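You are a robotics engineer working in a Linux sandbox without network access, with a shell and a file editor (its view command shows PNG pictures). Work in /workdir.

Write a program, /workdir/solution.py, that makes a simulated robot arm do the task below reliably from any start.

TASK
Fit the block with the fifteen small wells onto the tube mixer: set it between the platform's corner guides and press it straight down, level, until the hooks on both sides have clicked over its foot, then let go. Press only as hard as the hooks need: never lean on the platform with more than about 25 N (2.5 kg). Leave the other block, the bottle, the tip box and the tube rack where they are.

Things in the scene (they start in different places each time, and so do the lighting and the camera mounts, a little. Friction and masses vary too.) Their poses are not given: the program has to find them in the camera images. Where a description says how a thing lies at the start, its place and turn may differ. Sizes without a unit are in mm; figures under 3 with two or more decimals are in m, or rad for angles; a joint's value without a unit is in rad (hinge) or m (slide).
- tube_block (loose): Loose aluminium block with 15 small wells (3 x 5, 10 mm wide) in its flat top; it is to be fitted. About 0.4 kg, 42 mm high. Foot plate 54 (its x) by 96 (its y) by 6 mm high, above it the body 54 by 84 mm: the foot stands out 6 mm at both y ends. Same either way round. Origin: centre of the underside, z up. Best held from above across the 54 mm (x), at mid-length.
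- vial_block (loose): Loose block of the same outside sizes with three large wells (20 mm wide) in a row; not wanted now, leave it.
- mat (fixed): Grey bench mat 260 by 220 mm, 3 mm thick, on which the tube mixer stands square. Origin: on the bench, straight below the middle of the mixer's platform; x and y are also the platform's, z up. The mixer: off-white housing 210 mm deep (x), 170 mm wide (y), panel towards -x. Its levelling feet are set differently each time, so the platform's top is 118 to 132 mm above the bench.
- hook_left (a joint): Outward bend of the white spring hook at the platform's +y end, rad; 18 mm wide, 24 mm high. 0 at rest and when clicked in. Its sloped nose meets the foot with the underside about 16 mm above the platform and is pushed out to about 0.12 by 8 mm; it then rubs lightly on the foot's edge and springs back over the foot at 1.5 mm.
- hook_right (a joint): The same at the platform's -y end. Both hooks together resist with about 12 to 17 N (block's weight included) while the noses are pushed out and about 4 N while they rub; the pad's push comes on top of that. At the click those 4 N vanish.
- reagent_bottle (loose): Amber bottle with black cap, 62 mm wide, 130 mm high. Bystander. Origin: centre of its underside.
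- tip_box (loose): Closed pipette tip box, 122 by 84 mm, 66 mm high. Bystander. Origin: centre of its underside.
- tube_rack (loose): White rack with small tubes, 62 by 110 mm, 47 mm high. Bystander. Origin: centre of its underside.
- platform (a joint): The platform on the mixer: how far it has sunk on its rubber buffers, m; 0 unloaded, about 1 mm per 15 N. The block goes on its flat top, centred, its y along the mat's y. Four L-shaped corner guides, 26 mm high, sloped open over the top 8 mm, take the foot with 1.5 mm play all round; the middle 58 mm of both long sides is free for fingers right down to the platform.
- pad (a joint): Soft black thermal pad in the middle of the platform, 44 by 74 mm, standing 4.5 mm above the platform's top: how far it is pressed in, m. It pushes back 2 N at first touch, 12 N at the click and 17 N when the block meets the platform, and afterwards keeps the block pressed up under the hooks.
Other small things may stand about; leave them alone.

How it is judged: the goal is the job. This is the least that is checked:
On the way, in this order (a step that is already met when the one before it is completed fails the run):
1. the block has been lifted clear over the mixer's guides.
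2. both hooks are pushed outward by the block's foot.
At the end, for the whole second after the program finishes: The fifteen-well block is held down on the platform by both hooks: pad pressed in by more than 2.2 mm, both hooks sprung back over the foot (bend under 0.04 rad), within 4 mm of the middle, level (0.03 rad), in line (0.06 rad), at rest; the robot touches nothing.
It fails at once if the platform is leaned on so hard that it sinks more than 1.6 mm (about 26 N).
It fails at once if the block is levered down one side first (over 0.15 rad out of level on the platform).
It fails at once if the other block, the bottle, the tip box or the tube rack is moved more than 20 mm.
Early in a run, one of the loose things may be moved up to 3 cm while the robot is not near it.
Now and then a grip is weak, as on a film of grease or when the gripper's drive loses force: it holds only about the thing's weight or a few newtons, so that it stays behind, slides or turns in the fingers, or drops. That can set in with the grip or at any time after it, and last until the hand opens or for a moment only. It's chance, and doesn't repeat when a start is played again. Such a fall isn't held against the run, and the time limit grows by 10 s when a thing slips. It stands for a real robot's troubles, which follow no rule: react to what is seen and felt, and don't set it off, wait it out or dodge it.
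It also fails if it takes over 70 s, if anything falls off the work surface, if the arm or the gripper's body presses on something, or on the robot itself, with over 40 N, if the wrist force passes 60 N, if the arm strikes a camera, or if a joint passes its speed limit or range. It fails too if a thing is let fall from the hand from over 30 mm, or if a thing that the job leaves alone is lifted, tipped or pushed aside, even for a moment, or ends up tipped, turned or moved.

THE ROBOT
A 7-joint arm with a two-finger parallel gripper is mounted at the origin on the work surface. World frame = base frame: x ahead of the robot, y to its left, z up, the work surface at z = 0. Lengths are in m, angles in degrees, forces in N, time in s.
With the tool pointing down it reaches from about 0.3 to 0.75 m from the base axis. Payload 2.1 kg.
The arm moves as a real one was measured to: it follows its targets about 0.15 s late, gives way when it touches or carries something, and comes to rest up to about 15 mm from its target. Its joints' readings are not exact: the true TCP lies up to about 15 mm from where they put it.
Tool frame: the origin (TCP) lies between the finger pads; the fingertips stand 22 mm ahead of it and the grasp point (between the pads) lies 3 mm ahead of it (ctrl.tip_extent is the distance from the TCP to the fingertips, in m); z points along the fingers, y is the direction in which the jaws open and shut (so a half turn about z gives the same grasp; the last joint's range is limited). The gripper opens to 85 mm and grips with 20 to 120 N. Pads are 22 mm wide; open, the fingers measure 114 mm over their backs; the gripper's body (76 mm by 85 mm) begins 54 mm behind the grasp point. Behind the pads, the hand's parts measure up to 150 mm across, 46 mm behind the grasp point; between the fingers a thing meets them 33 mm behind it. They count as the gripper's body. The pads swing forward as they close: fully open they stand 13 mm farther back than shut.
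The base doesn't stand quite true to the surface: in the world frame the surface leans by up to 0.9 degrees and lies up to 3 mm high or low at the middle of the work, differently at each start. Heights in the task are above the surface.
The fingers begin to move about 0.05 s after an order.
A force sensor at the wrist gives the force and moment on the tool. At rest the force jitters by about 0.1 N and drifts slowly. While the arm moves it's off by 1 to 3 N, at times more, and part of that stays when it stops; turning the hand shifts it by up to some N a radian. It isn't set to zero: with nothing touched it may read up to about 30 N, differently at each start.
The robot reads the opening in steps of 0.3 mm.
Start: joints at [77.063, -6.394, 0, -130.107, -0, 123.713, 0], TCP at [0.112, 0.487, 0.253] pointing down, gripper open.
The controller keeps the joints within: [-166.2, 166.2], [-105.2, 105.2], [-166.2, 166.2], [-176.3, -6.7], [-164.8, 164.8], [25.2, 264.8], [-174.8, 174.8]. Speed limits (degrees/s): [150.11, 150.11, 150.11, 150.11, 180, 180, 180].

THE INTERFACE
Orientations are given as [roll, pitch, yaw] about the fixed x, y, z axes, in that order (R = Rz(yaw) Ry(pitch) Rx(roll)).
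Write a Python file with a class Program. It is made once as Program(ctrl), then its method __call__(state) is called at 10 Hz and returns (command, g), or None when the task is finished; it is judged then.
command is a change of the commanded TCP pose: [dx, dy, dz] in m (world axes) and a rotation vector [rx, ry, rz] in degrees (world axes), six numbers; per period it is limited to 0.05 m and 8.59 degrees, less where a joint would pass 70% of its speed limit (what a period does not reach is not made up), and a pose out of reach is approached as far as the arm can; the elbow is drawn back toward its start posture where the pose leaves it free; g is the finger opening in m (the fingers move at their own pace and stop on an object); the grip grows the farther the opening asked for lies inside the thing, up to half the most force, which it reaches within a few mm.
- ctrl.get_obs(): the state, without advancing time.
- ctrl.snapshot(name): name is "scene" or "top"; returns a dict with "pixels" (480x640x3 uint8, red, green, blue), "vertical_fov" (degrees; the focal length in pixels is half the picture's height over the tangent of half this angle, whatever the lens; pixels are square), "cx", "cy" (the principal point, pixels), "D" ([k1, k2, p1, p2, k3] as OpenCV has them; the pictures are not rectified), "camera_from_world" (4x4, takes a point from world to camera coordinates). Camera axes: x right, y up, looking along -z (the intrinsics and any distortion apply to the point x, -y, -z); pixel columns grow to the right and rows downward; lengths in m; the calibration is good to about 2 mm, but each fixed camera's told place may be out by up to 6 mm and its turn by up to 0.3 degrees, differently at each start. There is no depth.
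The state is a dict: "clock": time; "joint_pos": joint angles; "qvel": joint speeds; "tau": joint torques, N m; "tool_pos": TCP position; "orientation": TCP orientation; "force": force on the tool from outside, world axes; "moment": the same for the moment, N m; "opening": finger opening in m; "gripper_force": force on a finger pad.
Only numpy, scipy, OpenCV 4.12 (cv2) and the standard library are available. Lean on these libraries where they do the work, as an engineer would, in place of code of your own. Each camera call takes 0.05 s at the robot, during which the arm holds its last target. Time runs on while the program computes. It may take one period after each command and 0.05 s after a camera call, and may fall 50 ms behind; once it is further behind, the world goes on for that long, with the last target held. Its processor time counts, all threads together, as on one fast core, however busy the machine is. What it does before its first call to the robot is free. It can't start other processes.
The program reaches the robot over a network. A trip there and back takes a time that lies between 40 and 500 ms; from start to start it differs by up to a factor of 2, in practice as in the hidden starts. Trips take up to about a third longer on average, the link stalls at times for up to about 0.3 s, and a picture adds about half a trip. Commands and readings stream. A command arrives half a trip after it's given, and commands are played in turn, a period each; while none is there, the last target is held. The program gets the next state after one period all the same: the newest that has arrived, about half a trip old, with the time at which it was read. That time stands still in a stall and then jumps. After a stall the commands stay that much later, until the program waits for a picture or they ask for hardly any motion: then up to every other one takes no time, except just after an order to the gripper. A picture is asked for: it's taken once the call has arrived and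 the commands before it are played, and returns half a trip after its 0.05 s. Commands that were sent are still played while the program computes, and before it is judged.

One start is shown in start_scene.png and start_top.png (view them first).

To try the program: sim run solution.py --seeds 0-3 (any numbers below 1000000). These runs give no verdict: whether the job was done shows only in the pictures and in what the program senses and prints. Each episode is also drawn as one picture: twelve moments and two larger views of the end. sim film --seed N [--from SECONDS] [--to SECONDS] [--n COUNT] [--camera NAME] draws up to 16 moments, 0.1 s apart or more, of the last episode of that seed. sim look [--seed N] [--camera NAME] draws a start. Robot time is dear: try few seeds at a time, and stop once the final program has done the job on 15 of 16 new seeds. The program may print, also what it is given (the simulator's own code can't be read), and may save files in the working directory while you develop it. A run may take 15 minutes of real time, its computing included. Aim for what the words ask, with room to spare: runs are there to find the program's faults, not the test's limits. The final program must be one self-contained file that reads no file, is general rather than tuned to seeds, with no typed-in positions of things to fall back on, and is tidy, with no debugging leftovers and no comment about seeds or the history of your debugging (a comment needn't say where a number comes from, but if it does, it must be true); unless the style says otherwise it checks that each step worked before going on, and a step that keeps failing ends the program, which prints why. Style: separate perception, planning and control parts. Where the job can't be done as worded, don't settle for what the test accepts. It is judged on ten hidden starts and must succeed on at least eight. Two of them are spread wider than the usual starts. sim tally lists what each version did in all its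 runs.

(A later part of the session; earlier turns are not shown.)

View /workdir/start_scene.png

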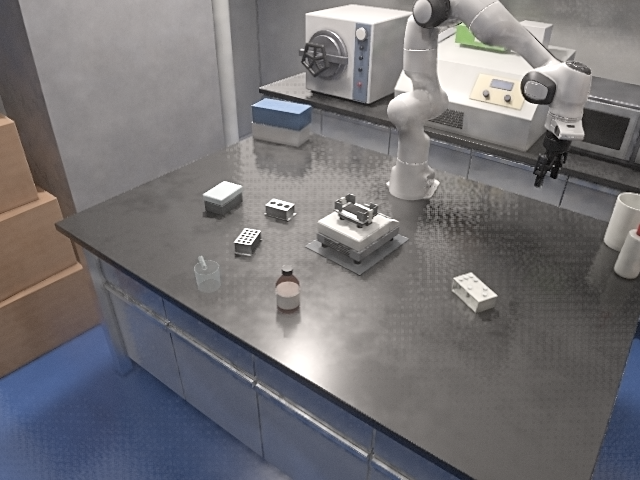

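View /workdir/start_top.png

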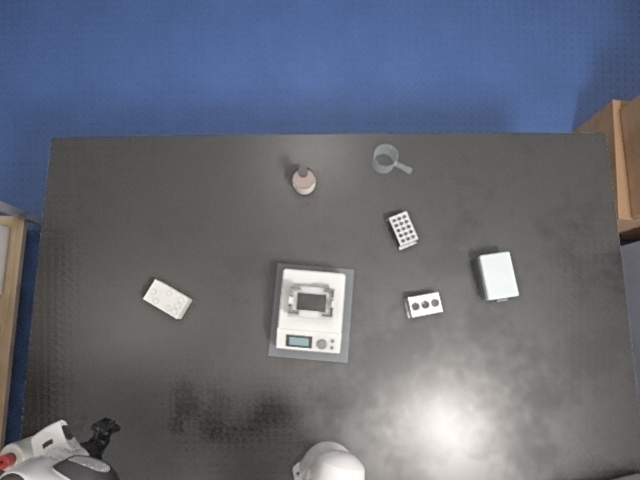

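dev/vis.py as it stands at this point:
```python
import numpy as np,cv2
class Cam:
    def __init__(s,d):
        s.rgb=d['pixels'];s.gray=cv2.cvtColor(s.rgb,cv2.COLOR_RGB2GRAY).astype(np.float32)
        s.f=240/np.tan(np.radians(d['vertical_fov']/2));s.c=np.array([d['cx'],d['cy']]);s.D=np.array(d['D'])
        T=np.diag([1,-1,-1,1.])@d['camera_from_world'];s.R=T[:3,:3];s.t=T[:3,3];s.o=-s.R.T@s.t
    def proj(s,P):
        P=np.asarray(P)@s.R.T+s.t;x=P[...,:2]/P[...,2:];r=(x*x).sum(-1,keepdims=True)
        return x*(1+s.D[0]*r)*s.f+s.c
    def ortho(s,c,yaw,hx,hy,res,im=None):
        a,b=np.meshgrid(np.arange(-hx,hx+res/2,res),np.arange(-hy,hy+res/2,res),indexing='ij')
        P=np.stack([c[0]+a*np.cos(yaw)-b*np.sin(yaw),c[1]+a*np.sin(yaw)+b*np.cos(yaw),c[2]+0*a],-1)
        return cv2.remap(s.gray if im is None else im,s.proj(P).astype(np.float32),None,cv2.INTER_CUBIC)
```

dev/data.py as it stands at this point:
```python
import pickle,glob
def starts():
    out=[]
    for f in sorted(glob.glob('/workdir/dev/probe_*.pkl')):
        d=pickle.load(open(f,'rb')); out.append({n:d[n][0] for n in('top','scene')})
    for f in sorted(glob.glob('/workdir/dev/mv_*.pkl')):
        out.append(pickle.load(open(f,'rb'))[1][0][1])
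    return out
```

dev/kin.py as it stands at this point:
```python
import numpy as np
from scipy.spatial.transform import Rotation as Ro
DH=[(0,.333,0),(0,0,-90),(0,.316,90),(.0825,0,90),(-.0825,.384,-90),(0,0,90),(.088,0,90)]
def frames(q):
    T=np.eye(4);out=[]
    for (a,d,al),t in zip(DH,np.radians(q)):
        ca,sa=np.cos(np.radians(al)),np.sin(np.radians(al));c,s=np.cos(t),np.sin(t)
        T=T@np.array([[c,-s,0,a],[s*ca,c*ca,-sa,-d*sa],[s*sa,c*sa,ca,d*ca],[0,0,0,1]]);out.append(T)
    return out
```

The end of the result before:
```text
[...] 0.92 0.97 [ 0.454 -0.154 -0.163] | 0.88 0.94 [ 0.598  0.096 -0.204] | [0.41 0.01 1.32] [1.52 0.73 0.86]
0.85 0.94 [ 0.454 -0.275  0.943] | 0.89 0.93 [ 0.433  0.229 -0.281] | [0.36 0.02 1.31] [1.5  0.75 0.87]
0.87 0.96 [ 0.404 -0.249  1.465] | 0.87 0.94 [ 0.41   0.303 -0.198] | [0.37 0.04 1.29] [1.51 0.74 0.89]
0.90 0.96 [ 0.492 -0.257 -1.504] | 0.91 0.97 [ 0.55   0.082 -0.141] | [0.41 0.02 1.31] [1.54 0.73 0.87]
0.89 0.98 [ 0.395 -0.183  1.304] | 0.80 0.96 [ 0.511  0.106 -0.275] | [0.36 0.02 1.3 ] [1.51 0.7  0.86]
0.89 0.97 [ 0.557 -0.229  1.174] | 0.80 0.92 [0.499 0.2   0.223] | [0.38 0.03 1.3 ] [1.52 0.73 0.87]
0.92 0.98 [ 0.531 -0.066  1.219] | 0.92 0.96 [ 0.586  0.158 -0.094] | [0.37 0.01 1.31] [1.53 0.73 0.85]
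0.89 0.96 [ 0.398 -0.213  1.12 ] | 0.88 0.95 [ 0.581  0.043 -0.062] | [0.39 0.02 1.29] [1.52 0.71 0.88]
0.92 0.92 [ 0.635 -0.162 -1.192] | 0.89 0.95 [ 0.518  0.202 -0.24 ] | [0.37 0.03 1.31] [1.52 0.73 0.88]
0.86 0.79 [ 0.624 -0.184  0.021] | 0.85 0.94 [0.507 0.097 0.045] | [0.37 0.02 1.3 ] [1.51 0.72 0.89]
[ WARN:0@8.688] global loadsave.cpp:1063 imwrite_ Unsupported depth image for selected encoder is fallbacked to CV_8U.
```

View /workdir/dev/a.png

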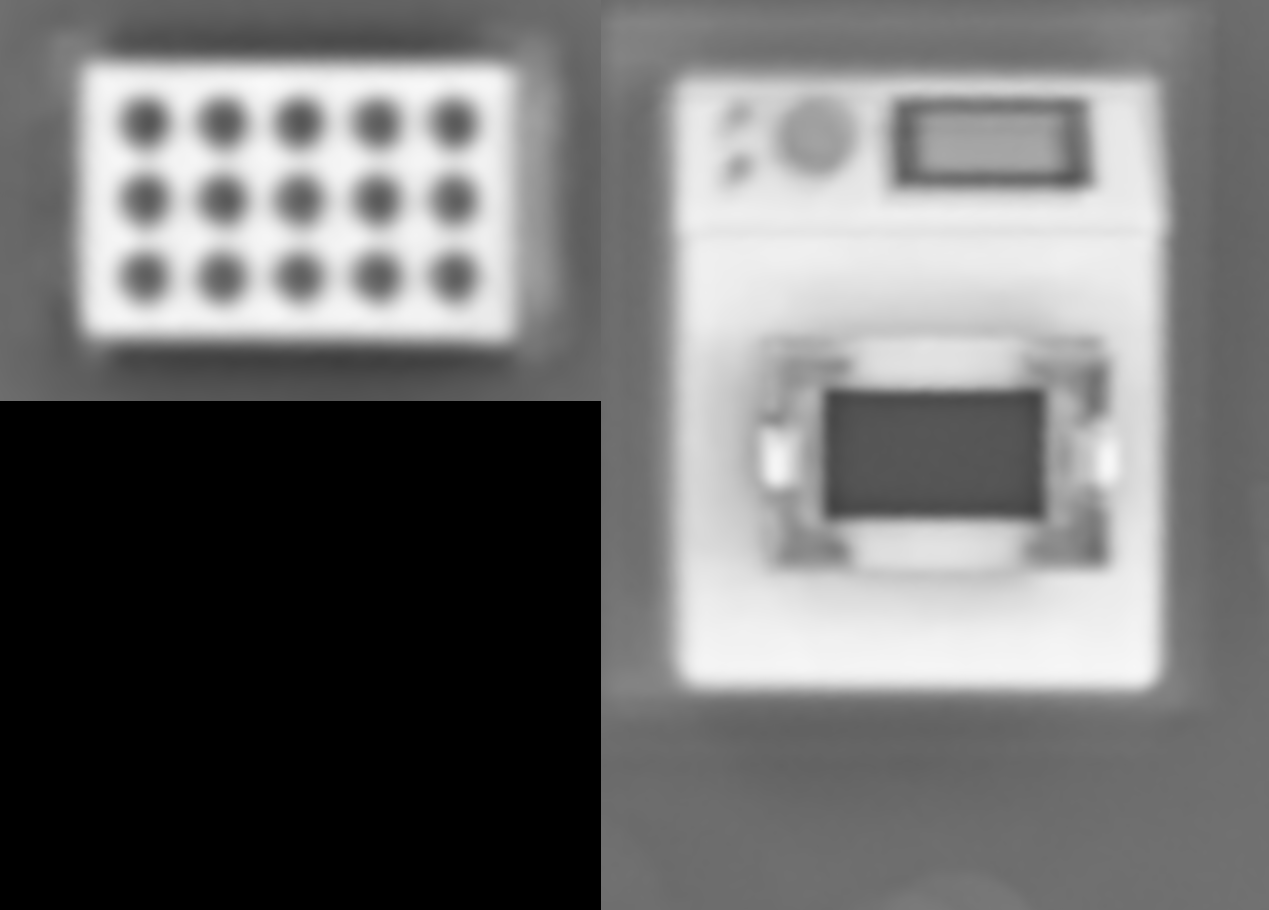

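```bash
cd /workdir/dev; cat > g2.py <<'E'
from vis import *;from data import *;import pickle
I=pickle.load(open('init.pkl','rb'));r=[]
for s,i in zip(starts(),I):
    c=Cam(s['scene']);u=c.proj([*i[1][:2],.125])
    r.append(cv2.resize(cv2.getRectSubPix(c.rgb,(61,51),(round(u[0]),round(u[1]))),None,fx=7,fy=7,interpolation=cv2.INTER_CUBIC))
cv2.imwrite('a.png',np.vstack([np.hstack(r[i:i+4]) for i in range(0,16,4)])[...,::-1])
E
python3 g2.py
```

View /workdir/dev/a.png

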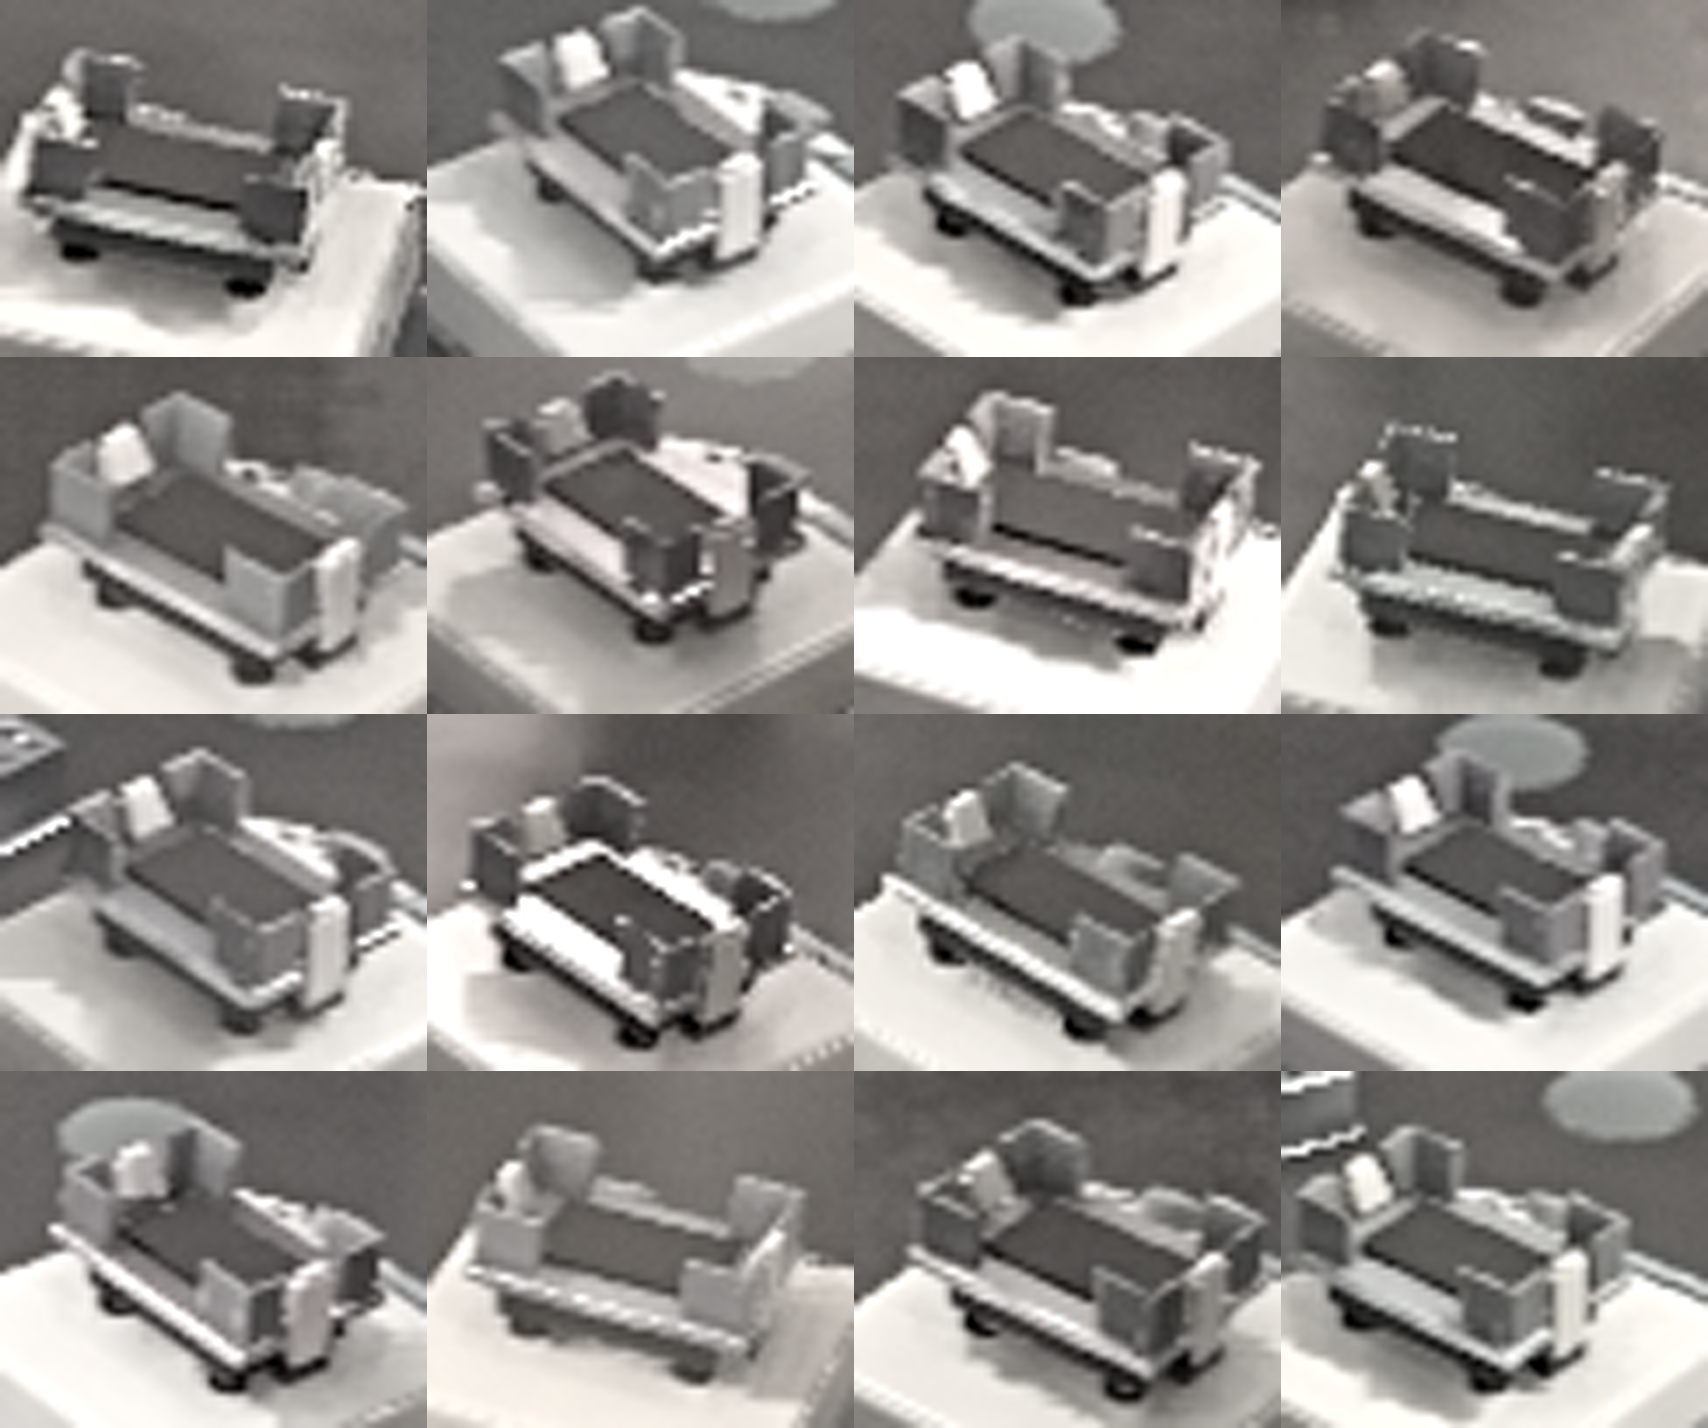

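```bash
cd /workdir/dev; cat > rc.py <<'E'
import numpy as np,cv2
from scipy.spatial.transform import Rotation as Ro
cv2.setNumThreads(1)
def rect(x0,x1,y0,y1,z):
    x0,x1=sorted((x0,x1));y0,y1=sorted((y0,y1))
    return np.array([[x0,y0,z],[x1,y0,z],[x1,y1,z],[x0,y1,z]],float)
def disc(x,y,r,z,n=10):
    a=np.arange(n)*2*np.pi/n;return np.c_[x+r*np.cos(a),y+r*np.sin(a),np.full(n,z)]
def prism(name,lo,hi,layer,uniform=False):
    n=len(lo);fs=[hi]+[np.array([lo[i],lo[(i+1)%n],hi[(i+1)%n],hi[i]]) for i in range(n)]
    return (layer,[((name,0 if uniform else i),f) for i,f in enumerate(fs)])
def box(name,x0,x1,y0,y1,z0,z1,layer): return prism(name,rect(x0,x1,y0,y1,z0),rect(x0,x1,y0,y1,z1),layer)
G0=dict(px=39,py=60,pt=6,t=3,s=4,tt=2,gx=12,gy=29,hi=49.5,ho=55,hn=45,hz=8,ht=52,hb=-4,bx=25,by=42,br=7,H=16,hx0=-90,hx1=80,hy=83,hd=30,fx=-130,fz=40,kb=10)
def mixer(eye,g=G0):
    P=[box('house',g['hx0'],g['hx1'],-g['hy'],g['hy'],-g['H']-g['hd'],-g['H'],1)]
    lo=rect(g['fx'],g['hx0'],-g['hy'],g['hy'],-g['H']-g['hd']);hi=lo.copy();hi[:,2]=-g['fz'],-g['H'],-g['H'],-g['fz']
    P.append(prism('panel',lo,hi,0))
    for a in(-1,1):
        for b in(-1,1):
            P.append(prism('buf',disc(a*g['bx'],b*g['by'],g['br'],-g['H']),disc(a*g['bx'],b*g['by'],g['br'],-g['pt']),2,True))
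    P.append(box('plate',-g['px'],g['px'],-g['py'],g['py'],-g['pt'],0,3))
    P.append(box('pad',-22,22,-37,37,0,4.5,5))
    t,s,tt=g['t'],g['s'],g['tt']
    for b in(-1,1):
        ly=8 if b*eye[1]>50 else 4
        for a in(-1,1):
            lx=8 if a*eye[0]>28 else 4
            P.append(box('guide',a*28.5,a*(28.5+t),b*g['gy'],b*(49.5+t),0,18,lx))
            P.append(box('guide',a*g['gx'],a*(28.5+t),b*49.5,b*(49.5+t),0,18,ly))
            P.append(prism('flarex%d'%a,rect(a*28.5,a*(28.5+t),b*g['gy'],b*(49.5+t),18),rect(a*(28.5+s),a*(28.5+s+tt),b*g['gy'],b*(49.5+s+tt),26),lx))
            P.append(prism('flarey%d'%b,rect(a*g['gx'],a*(28.5+t),b*49.5,b*(49.5+t),18),rect(a*g['gx'],a*(28.5+s+tt),b*(49.5+s),b*(49.5+s+tt),26),ly))
        P.append(box('hook',-9,9,b*g['hi'],b*g['ho'],g['hb'] if ly==8 else 0,g['hz'],ly))
        P.append(prism('nose%d'%b,rect(-9,9,b*g['hn'],b*g['ho'],g['hz']),rect(-9,9,b*g['ht'],b*g['ho'],24),ly))
        if ly==8:P.append(box('buf',-10,10,b*g['hi'],b*g['ho'],-g['kb'],g['hb'],7))
    return P
class Model:
    def __init__(s,parts,eye):
        parts=sorted(parts,key=lambda p:(p[0],-np.linalg.norm(p[1][0][1].mean(0)-eye)))
        s.keys={};s.ids=[];V=[]
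        for _,fs in parts:
            for k,f in fs:
                u,v=f[1]-f[0],f[2]-f[1];n=(u[1]*v[2]-u[2]*v[1],u[2]*v[0]-u[0]*v[2],u[0]*v[1]-u[1]*v[0])
                if np.dot(n,eye-f[0])>0: s.ids.append(s.keys.setdefault(k,len(s.keys)+1));V.append(f)
        s.cuts=np.cumsum([0]+[len(f) for f in V]);s.V=np.vstack(V)/1e3
S=4
def cover(m,cam,R,p,roi):
    x0,y0,w,h=roi
    uv=np.round((((cam.proj(m.V@R.T+p)-[x0,y0])+.5)*S-.5)*16).astype(np.int32)
    im=np.zeros((h*S,w*S),np.uint8)
    for i,k in enumerate(m.ids): cv2.fillConvexPoly(im,uv[m.cuts[i]:m.cuts[i+1]],k,cv2.LINE_8,4)
    n=len(m.keys)+1
    idx=(np.arange(h*S)[:,None]//S*w+np.arange(w*S)//S)*n+im
    return (np.bincount(idx.ravel(),minlength=h*w*n).reshape(h,w,n)/S**2).astype(np.float32)
def band(a,s1=.7,s2=2.5): return cv2.GaussianBlur(a,(0,0),s1)-cv2.GaussianBlur(a,(0,0),s2)
E
cat > g3.py <<'E'
import os;os.environ['OPENBLAS_NUM_THREADS']='1'
from vis import *;from data import *;from rc import *;import pickle,sys
from multiprocessing import Pool
I=pickle.load(open('init.pkl','rb'));St=starts()
C=[(Cam(s['top']),Cam(s['scene'])) for s in St]
def setup(c,p,yaw,g):
    R=Ro.from_euler('z',yaw).as_matrix();eye=R.T@(c.o-p)*1e3;return Model(mixer(eye,g),eye),R
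def resid(c,p,yaw,g,roi,full=False):
    m,R=setup(c,p,yaw,g);cv=cover(m,c,R,p,roi);A=band(cv,.8).reshape(-1,cv.shape[2]);x,y,w,h=roi
    Y=band(c.gray[y:y+h,x:x+w]).ravel();k=np.linalg.solve(A.T@A+1e-3*np.eye(A.shape[1]),A.T@Y)
    if full:return cv@k,1-((Y-A@k)**2).sum()/(Y@Y)
    r=(Y-A@k)/Y.std();return r/(1+(r/.7)**2)**.25
def roi_of(c,p,top):
    u=np.round(c.proj(p)).astype(int);return (u[0]-50,u[1]-45,100,110) if top else (u[0]-34,u[1]-24,68,50)
def gn(f,x,st,it):
    x=np.array(x,float)
    for _ in range(it):
        r=f(x);J=np.array([(f(x+d)-f(x-d))/2 for d in np.diag(st)]).T;d=-np.linalg.lstsq(J,r,rcond=None)[0];x+=np.clip(d*1.3,-3,3)*st
    return x
def posefit(a):
    i,g,x0=a;t,s=C[i]
    if x0 is None:
        p=np.r_[I[i][1][:2],.125];yaw=I[i][1][2];roi=roi_of(s,p,0)
        side=np.cross(s.o-p,[0,0,1]);side/=np.linalg.norm(side)
        b=max(((resid(s,p+side*u+[0,0,v],yaw,g,roi,1)[1],u,v) for u in np.arange(-.018,.0181,.003) for v in np.arange(-.021,.0211,.003)))
        x0=np.r_[p[:2],yaw,b[1:]]
    p=np.r_[x0[:2],.125];rt,rs=roi_of(t,p,1),roi_of(s,p,0);side=np.cross(s.o-p,[0,0,1]);side/=np.linalg.norm(side)
    xt=gn(lambda x:resid(t,np.r_[x[:2],.125],x[2],g,rt),x0[:3],np.array([.0007,.0007,.01]),3);p=np.r_[xt[:2],.125]
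    xs=gn(lambda x:resid(s,p+side*x[0]+[0,0,x[1]],xt[2],g,rs),x0[3:],np.array([.0007,.0007]),3);q=p+side*xs[0]+[0,0,xs[1]]
    f=lambda g:np.r_[.5*resid(t,p,xt[2],g,rt),resid(s,q,xt[2],g,rs)]
    r=f(g);J=np.array([(f({**g,k:g[k]+.6})-f({**g,k:g[k]-.6}))/1.2 for k in g]).T
    return np.r_[xt,xs],J.T@J,J.T@r,r@r,resid(s,q,xt[2],g,rs,1),resid(t,p,xt[2],g,rt,1)[1],rs
g=dict(G0);X=[None]*len(St)
with Pool(4) as P:
  for it in range(22):
    o=P.map(posefit,[(i,g,X[i]) for i in range(len(St))]);X=[a[0] for a in o]
    H=sum(a[1] for a in o);d=-np.linalg.solve(H+5*np.eye(len(g)),sum(a[2] for a in o))
    g={k:g[k]+float(np.clip(2*e,-1.5,1.5)) for k,e in zip(g,d)}
    print(it,sum(a[3] for a in o))
print({k:round(v,1) for k,v in g.items()})
r=[]
for i,a in enumerate(o):
    print((a[0]*[1e3,1e3,57.3,1e3,1e3]).round(1),round(a[4][1],2),round(a[5],2),round(I[i][1][2]*57.3,1));x,y,w,h=a[6];im=C[i][1].gray[y:y+h,x:x+w]
    r.append(cv2.resize(np.hstack([im,a[4][0]-a[4][0].mean()+im.mean()]),None,fx=6,fy=6,interpolation=cv2.INTER_CUBIC))
cv2.imwrite('a.png',np.clip(np.vstack([np.hstack(r[i:i+2]) for i in range(0,8,2)]),0,255).astype(np.uint8));pickle.dump((g,X),open('geo.pkl','wb'))
E
time python3 g3.py
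```

View /workdir/dev/a.png

```text
0 25958.835595428915
1 24426.867438710808
2 23708.724374858106
3 23230.42224903352
4 22935.239213653756
5 22720.608589718857
6 22557.306455537735
7 22376.326931385942
8 22093.774483980873
9 21790.47807831867
10 21524.306201485342
11 21156.65441543394
12 20851.113976917324
13 20540.080332781617
14 20331.920096589896
15 20122.17739248697
16 19930.039307005296
17 19708.150067884762
18 19502.361327279858
19 19431.23812952554
20 19338.49616450263
21 19306.104924262123
{'px': 37.6, 'py': 56.0, 'pt': 5.6, 't': 5.5, 's': 4.8, 'tt': 0.8, 'gx': 14.2, 'gy': 29.9, 'hi': 47.9, 'ho': 56.1, 'hn': 44.5, 'hz': 8.9, 'ht': 52.3, 'hb': -2.4, 'bx': 10.8, 'by': 33.1, 'br': 16.2, 'H': 34.9, 'hx0': -88.5, 'hx1': 84.7, 'hy': 83.0, 'hd': 9.5, 'fx': -123.9, 'fz': 54.8, 'kb': 15.7}
[437.9 210.1  15.5  10.5  -1.5] 0.66 0.62 15.9
[585.9  63.  -16.9  -5.8  15.1] 0.58 0.61 -15.3
[ 5.35e+02  8.93e+01 -7.60e+00  5.00e+00  4.00e-01] 0.67 0.58 -7.6
[498.5 207.7  -4.1   3.5   0.8] 0.73 0.58 -4.2
[559.3 182.3  -9.2  -6.   -3.5] 0.67 0.6 -10.2
[585.   67.9 -14.7   1.5   8.6] 0.68 0.65 -15.6
[505.9 221.6   9.4  -5.2   5.3] 0.66 0.58 10.3
[426.5 304.3   9.9  -2.1  -7. ] 0.69 0.49 9.5
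[596.3  95.8 -12.4  -3.7  -1.7] 0.59 0.66 -11.7
[432.4 227.6 -15.9   3.7 -14. ] 0.75 0.49 -16.1
[ 4.102e+02  3.023e+02 -1.120e+01  1.000e-01 -6.600e+00] 0.72 0.5 -11.3
[548.7  81.4  -8.2  -2.4   4.8] 0.68 0.61 -8.1
[510.2 105.8 -15.6  -0.6  -3.3] 0.64 0.65 -15.8
[499.1 199.4  12.7   1.8  -3.1] 0.68 0.57 12.8
[586.1 157.2  -5.3  -8.1  -6.1] 0.67 0.57 -5.4
[580.5  43.   -4.6  13.4  -6.1] 0.61 0.6 -3.5
[516.7 202.7 -14.1  -6.4  -6.7] 0.67 0.59 -13.8
[507.8  96.4   2.9  -2.6  -6.9] 0.58 0.58 2.6

real	2m18.007s
user	6m29.800s
sys	0m59.848s
```

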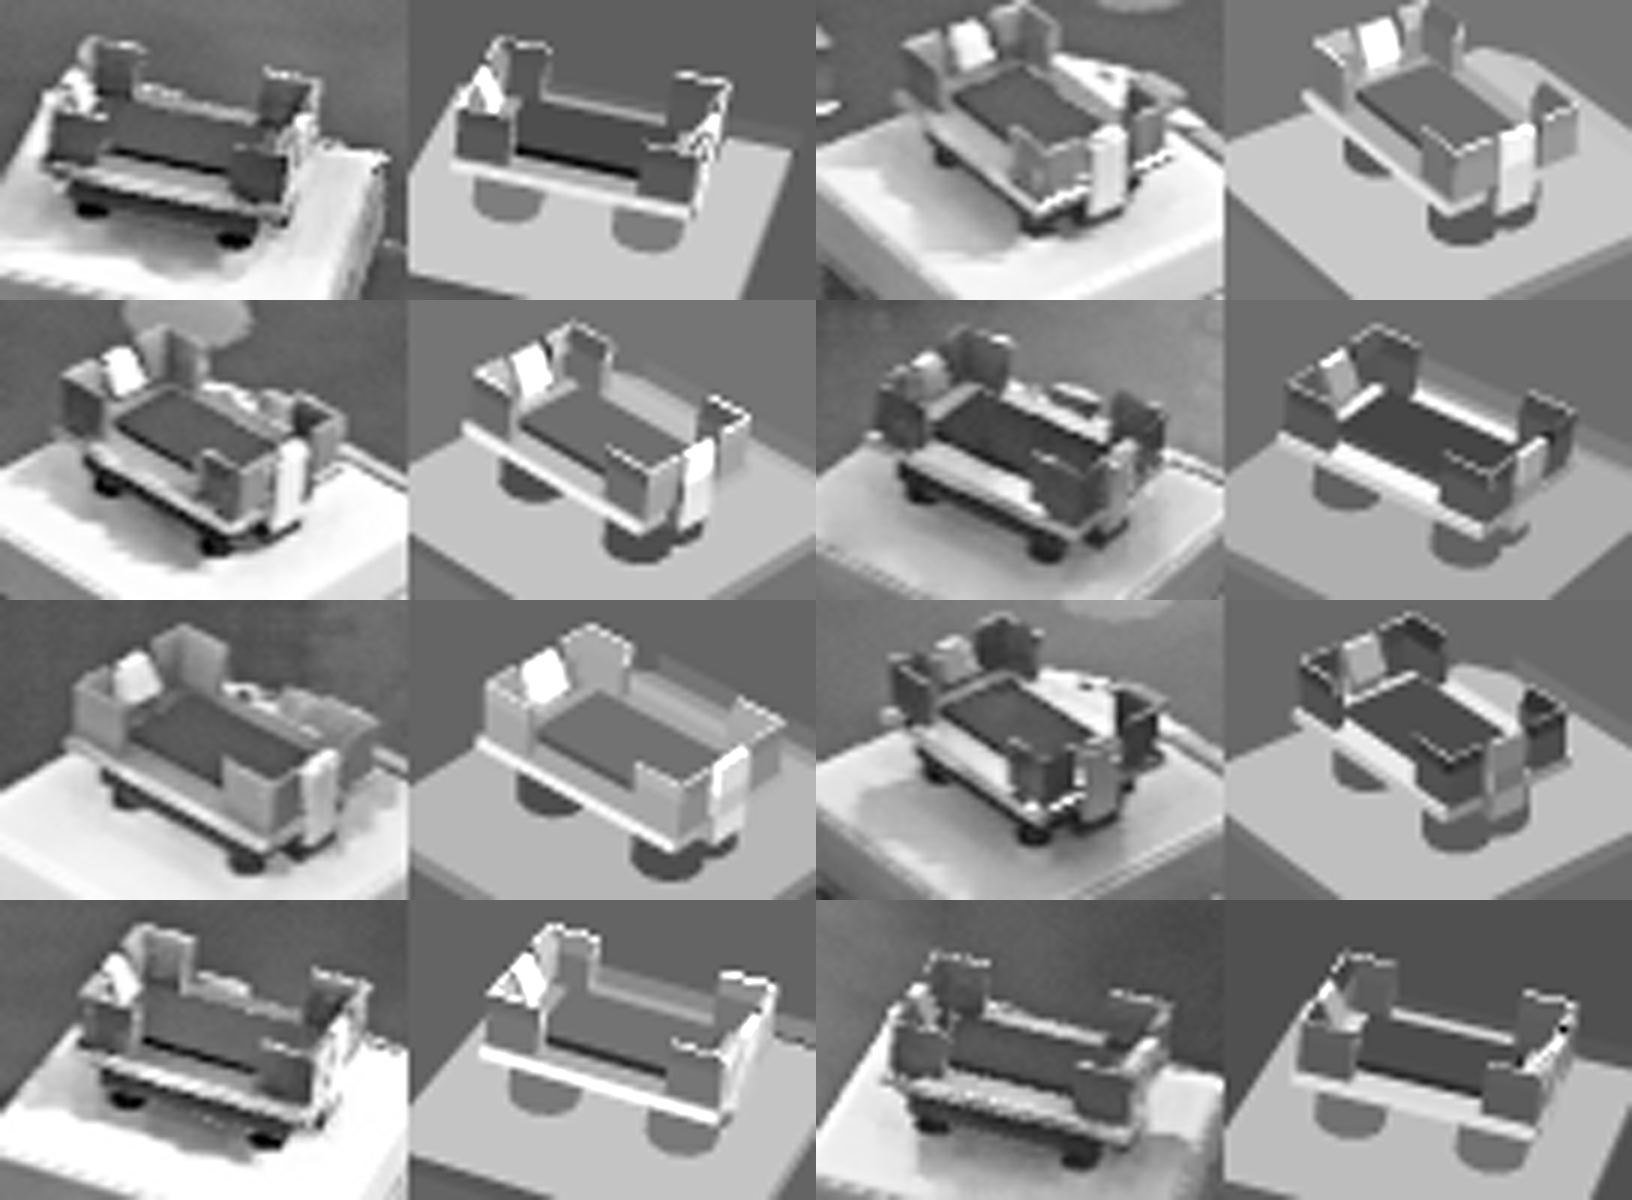

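```bash
cd /workdir/dev; python3 - <<'E'
s=open('rc.py').read()
import re
s=re.sub(r"G0=dict\(.*\)","G0=dict(px=37.6,py=56,pt=4,t=5.5,s=4.8,tt=.8,gx=14,gy=30,hi=48,ho=56,hn=44.5,hz=9,ht=52.3,hb=-2.4,bx=24,by=38,br=7,H=22,hx0=-78,hx1=82,hy=83,hd=20,fx=-124,fz=45,kb=10,ux=34,uy=48,uz=11,dx0=-122,dx1=-92,dy0=-15,dy1=53)",s)
s=s.replace("    P.append(box('plate'","""    P.append(box('under',-g['ux'],g['ux'],-g['uy'],g['uy'],-g['uz'],-g['pt'],2.5))
    d=rect(g['dx0'],g['dx1'],g['dy0'],g['dy1'],0);d[:,2]=-g['H']+(d[:,0]-g['hx0'])*(g['H']-g['fz'])/(g['fx']-g['hx0']);P.append((.5,[(('disp',0),d)]))
    P.append((.6,[(('lcd',0),d.mean(0)+(d-d.mean(0))*[.65,.78,.65])]))
    P.append(box('plate'""")
open('rc.py','w').write(s)
s=open('g3.py').read().replace("X=[None]*len(St)","X=pickle.load(open('geo.pkl','rb'))[1]").replace('range(22)','range(16)').replace("'a.png'","'b.png'")
open('g3.py','w').write(s)
E
python3 g3.py | tail -21
cat > g4.py <<'E'
from vis import *;from kin import *;import pickle,glob
rows=[]
for f in sorted(glob.glob('mv_*.pkl')):
    log,shots=pickle.load(open(f,'rb'))
    for n in ('top','scene'):
      r=[]
      for st,im,st2 in shots:
        c=Cam(im[n]);T=frames(st2['joint_pos'])[-1];ax=[T[:3,3]-T[:3,2]*h for h in(0,.025,.05,.075,-.107,-.2584)]
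        u=np.round(c.proj(ax[2] if n=='top' else ax[0]+[0,0,-.05]));im=cv2.resize(cv2.getRectSubPix(c.rgb,(111,91 if n=='top' else 131),tuple(u)),None,fx=4,fy=4,interpolation=cv2.INTER_CUBIC)
        for a in ax: cv2.circle(im,tuple(((c.proj(a)-u+[55,45 if n=='top' else 65])*4+1.5).astype(int)),2,(255,0,0),-1)
        r.append(im)
      rows.append(np.hstack(r))
cv2.imwrite('a.png',np.vstack(rows)[...,::-1])
E
python3 g4.py
```

View /workdir/dev/a.png

View /workdir/dev/b.png

```text
14 18131.62251764918
15 18077.214078831617
{'px': 38.5, 'py': 56.5, 'pt': 5.2, 't': 5.4, 's': 4.9, 'tt': 0.8, 'gx': 14.3, 'gy': 29.7, 'hi': 48.1, 'ho': 56.0, 'hn': 44.8, 'hz': 8.7, 'ht': 52.1, 'hb': -2.6, 'bx': 20.0, 'by': 33.8, 'br': 8.7, 'H': 33.0, 'hx0': -81.0, 'hx1': 84.3, 'hy': 82.7, 'hd': 6.5, 'fx': -124.1, 'fz': 52.4, 'kb': 15.2, 'ux': 27.0, 'uy': 46.7, 'uz': 25.5, 'dx0': -121.6, 'dx1': -96.0, 'dy0': -17.0, 'dy1': 48.4}
[437.8 209.9  15.6  10.4  -1.6] 0.75 0.65 15.9
[585.7  62.9 -16.8  -5.7  14.1] 0.61 0.63 -15.3
[ 5.351e+02  8.930e+01 -7.600e+00  4.800e+00 -2.000e-01] 0.69 0.62 -7.6
[498.6 207.4  -4.    3.1   0.8] 0.78 0.61 -4.2
[559.2 182.2  -9.2  -6.2  -3.4] 0.75 0.64 -10.2
[585.1  67.8 -14.7   1.4   8.1] 0.72 0.67 -15.6
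[505.9 221.5   9.5  -5.7   5.8] 0.7 0.62 10.3
[426.7 304.2   9.8  -2.2  -6.9] 0.79 0.54 9.5
[596.3  95.7 -12.4  -3.9  -2.2] 0.58 0.68 -11.7
[432.6 227.4 -16.1   3.4 -14.1] 0.8 0.53 -16.1
[410.4 302.2 -11.1   0.   -6.3] 0.8 0.52 -11.3
[548.8  81.3  -8.2  -2.8   4.6] 0.7 0.65 -8.1
[510.4 105.7 -15.6  -1.2  -3.3] 0.68 0.68 -15.8
[499.3 199.4  12.7   1.7  -3. ] 0.79 0.6 12.8
[586.  157.3  -5.2  -8.   -6.3] 0.72 0.6 -5.4
[580.4  43.1  -4.6  13.2  -6.5] 0.61 0.64 -3.5
[516.9 202.5 -14.1  -7.   -6.6] 0.68 0.62 -13.8
[508.   96.2   2.8  -2.8  -6.8] 0.73 0.61 2.6
```

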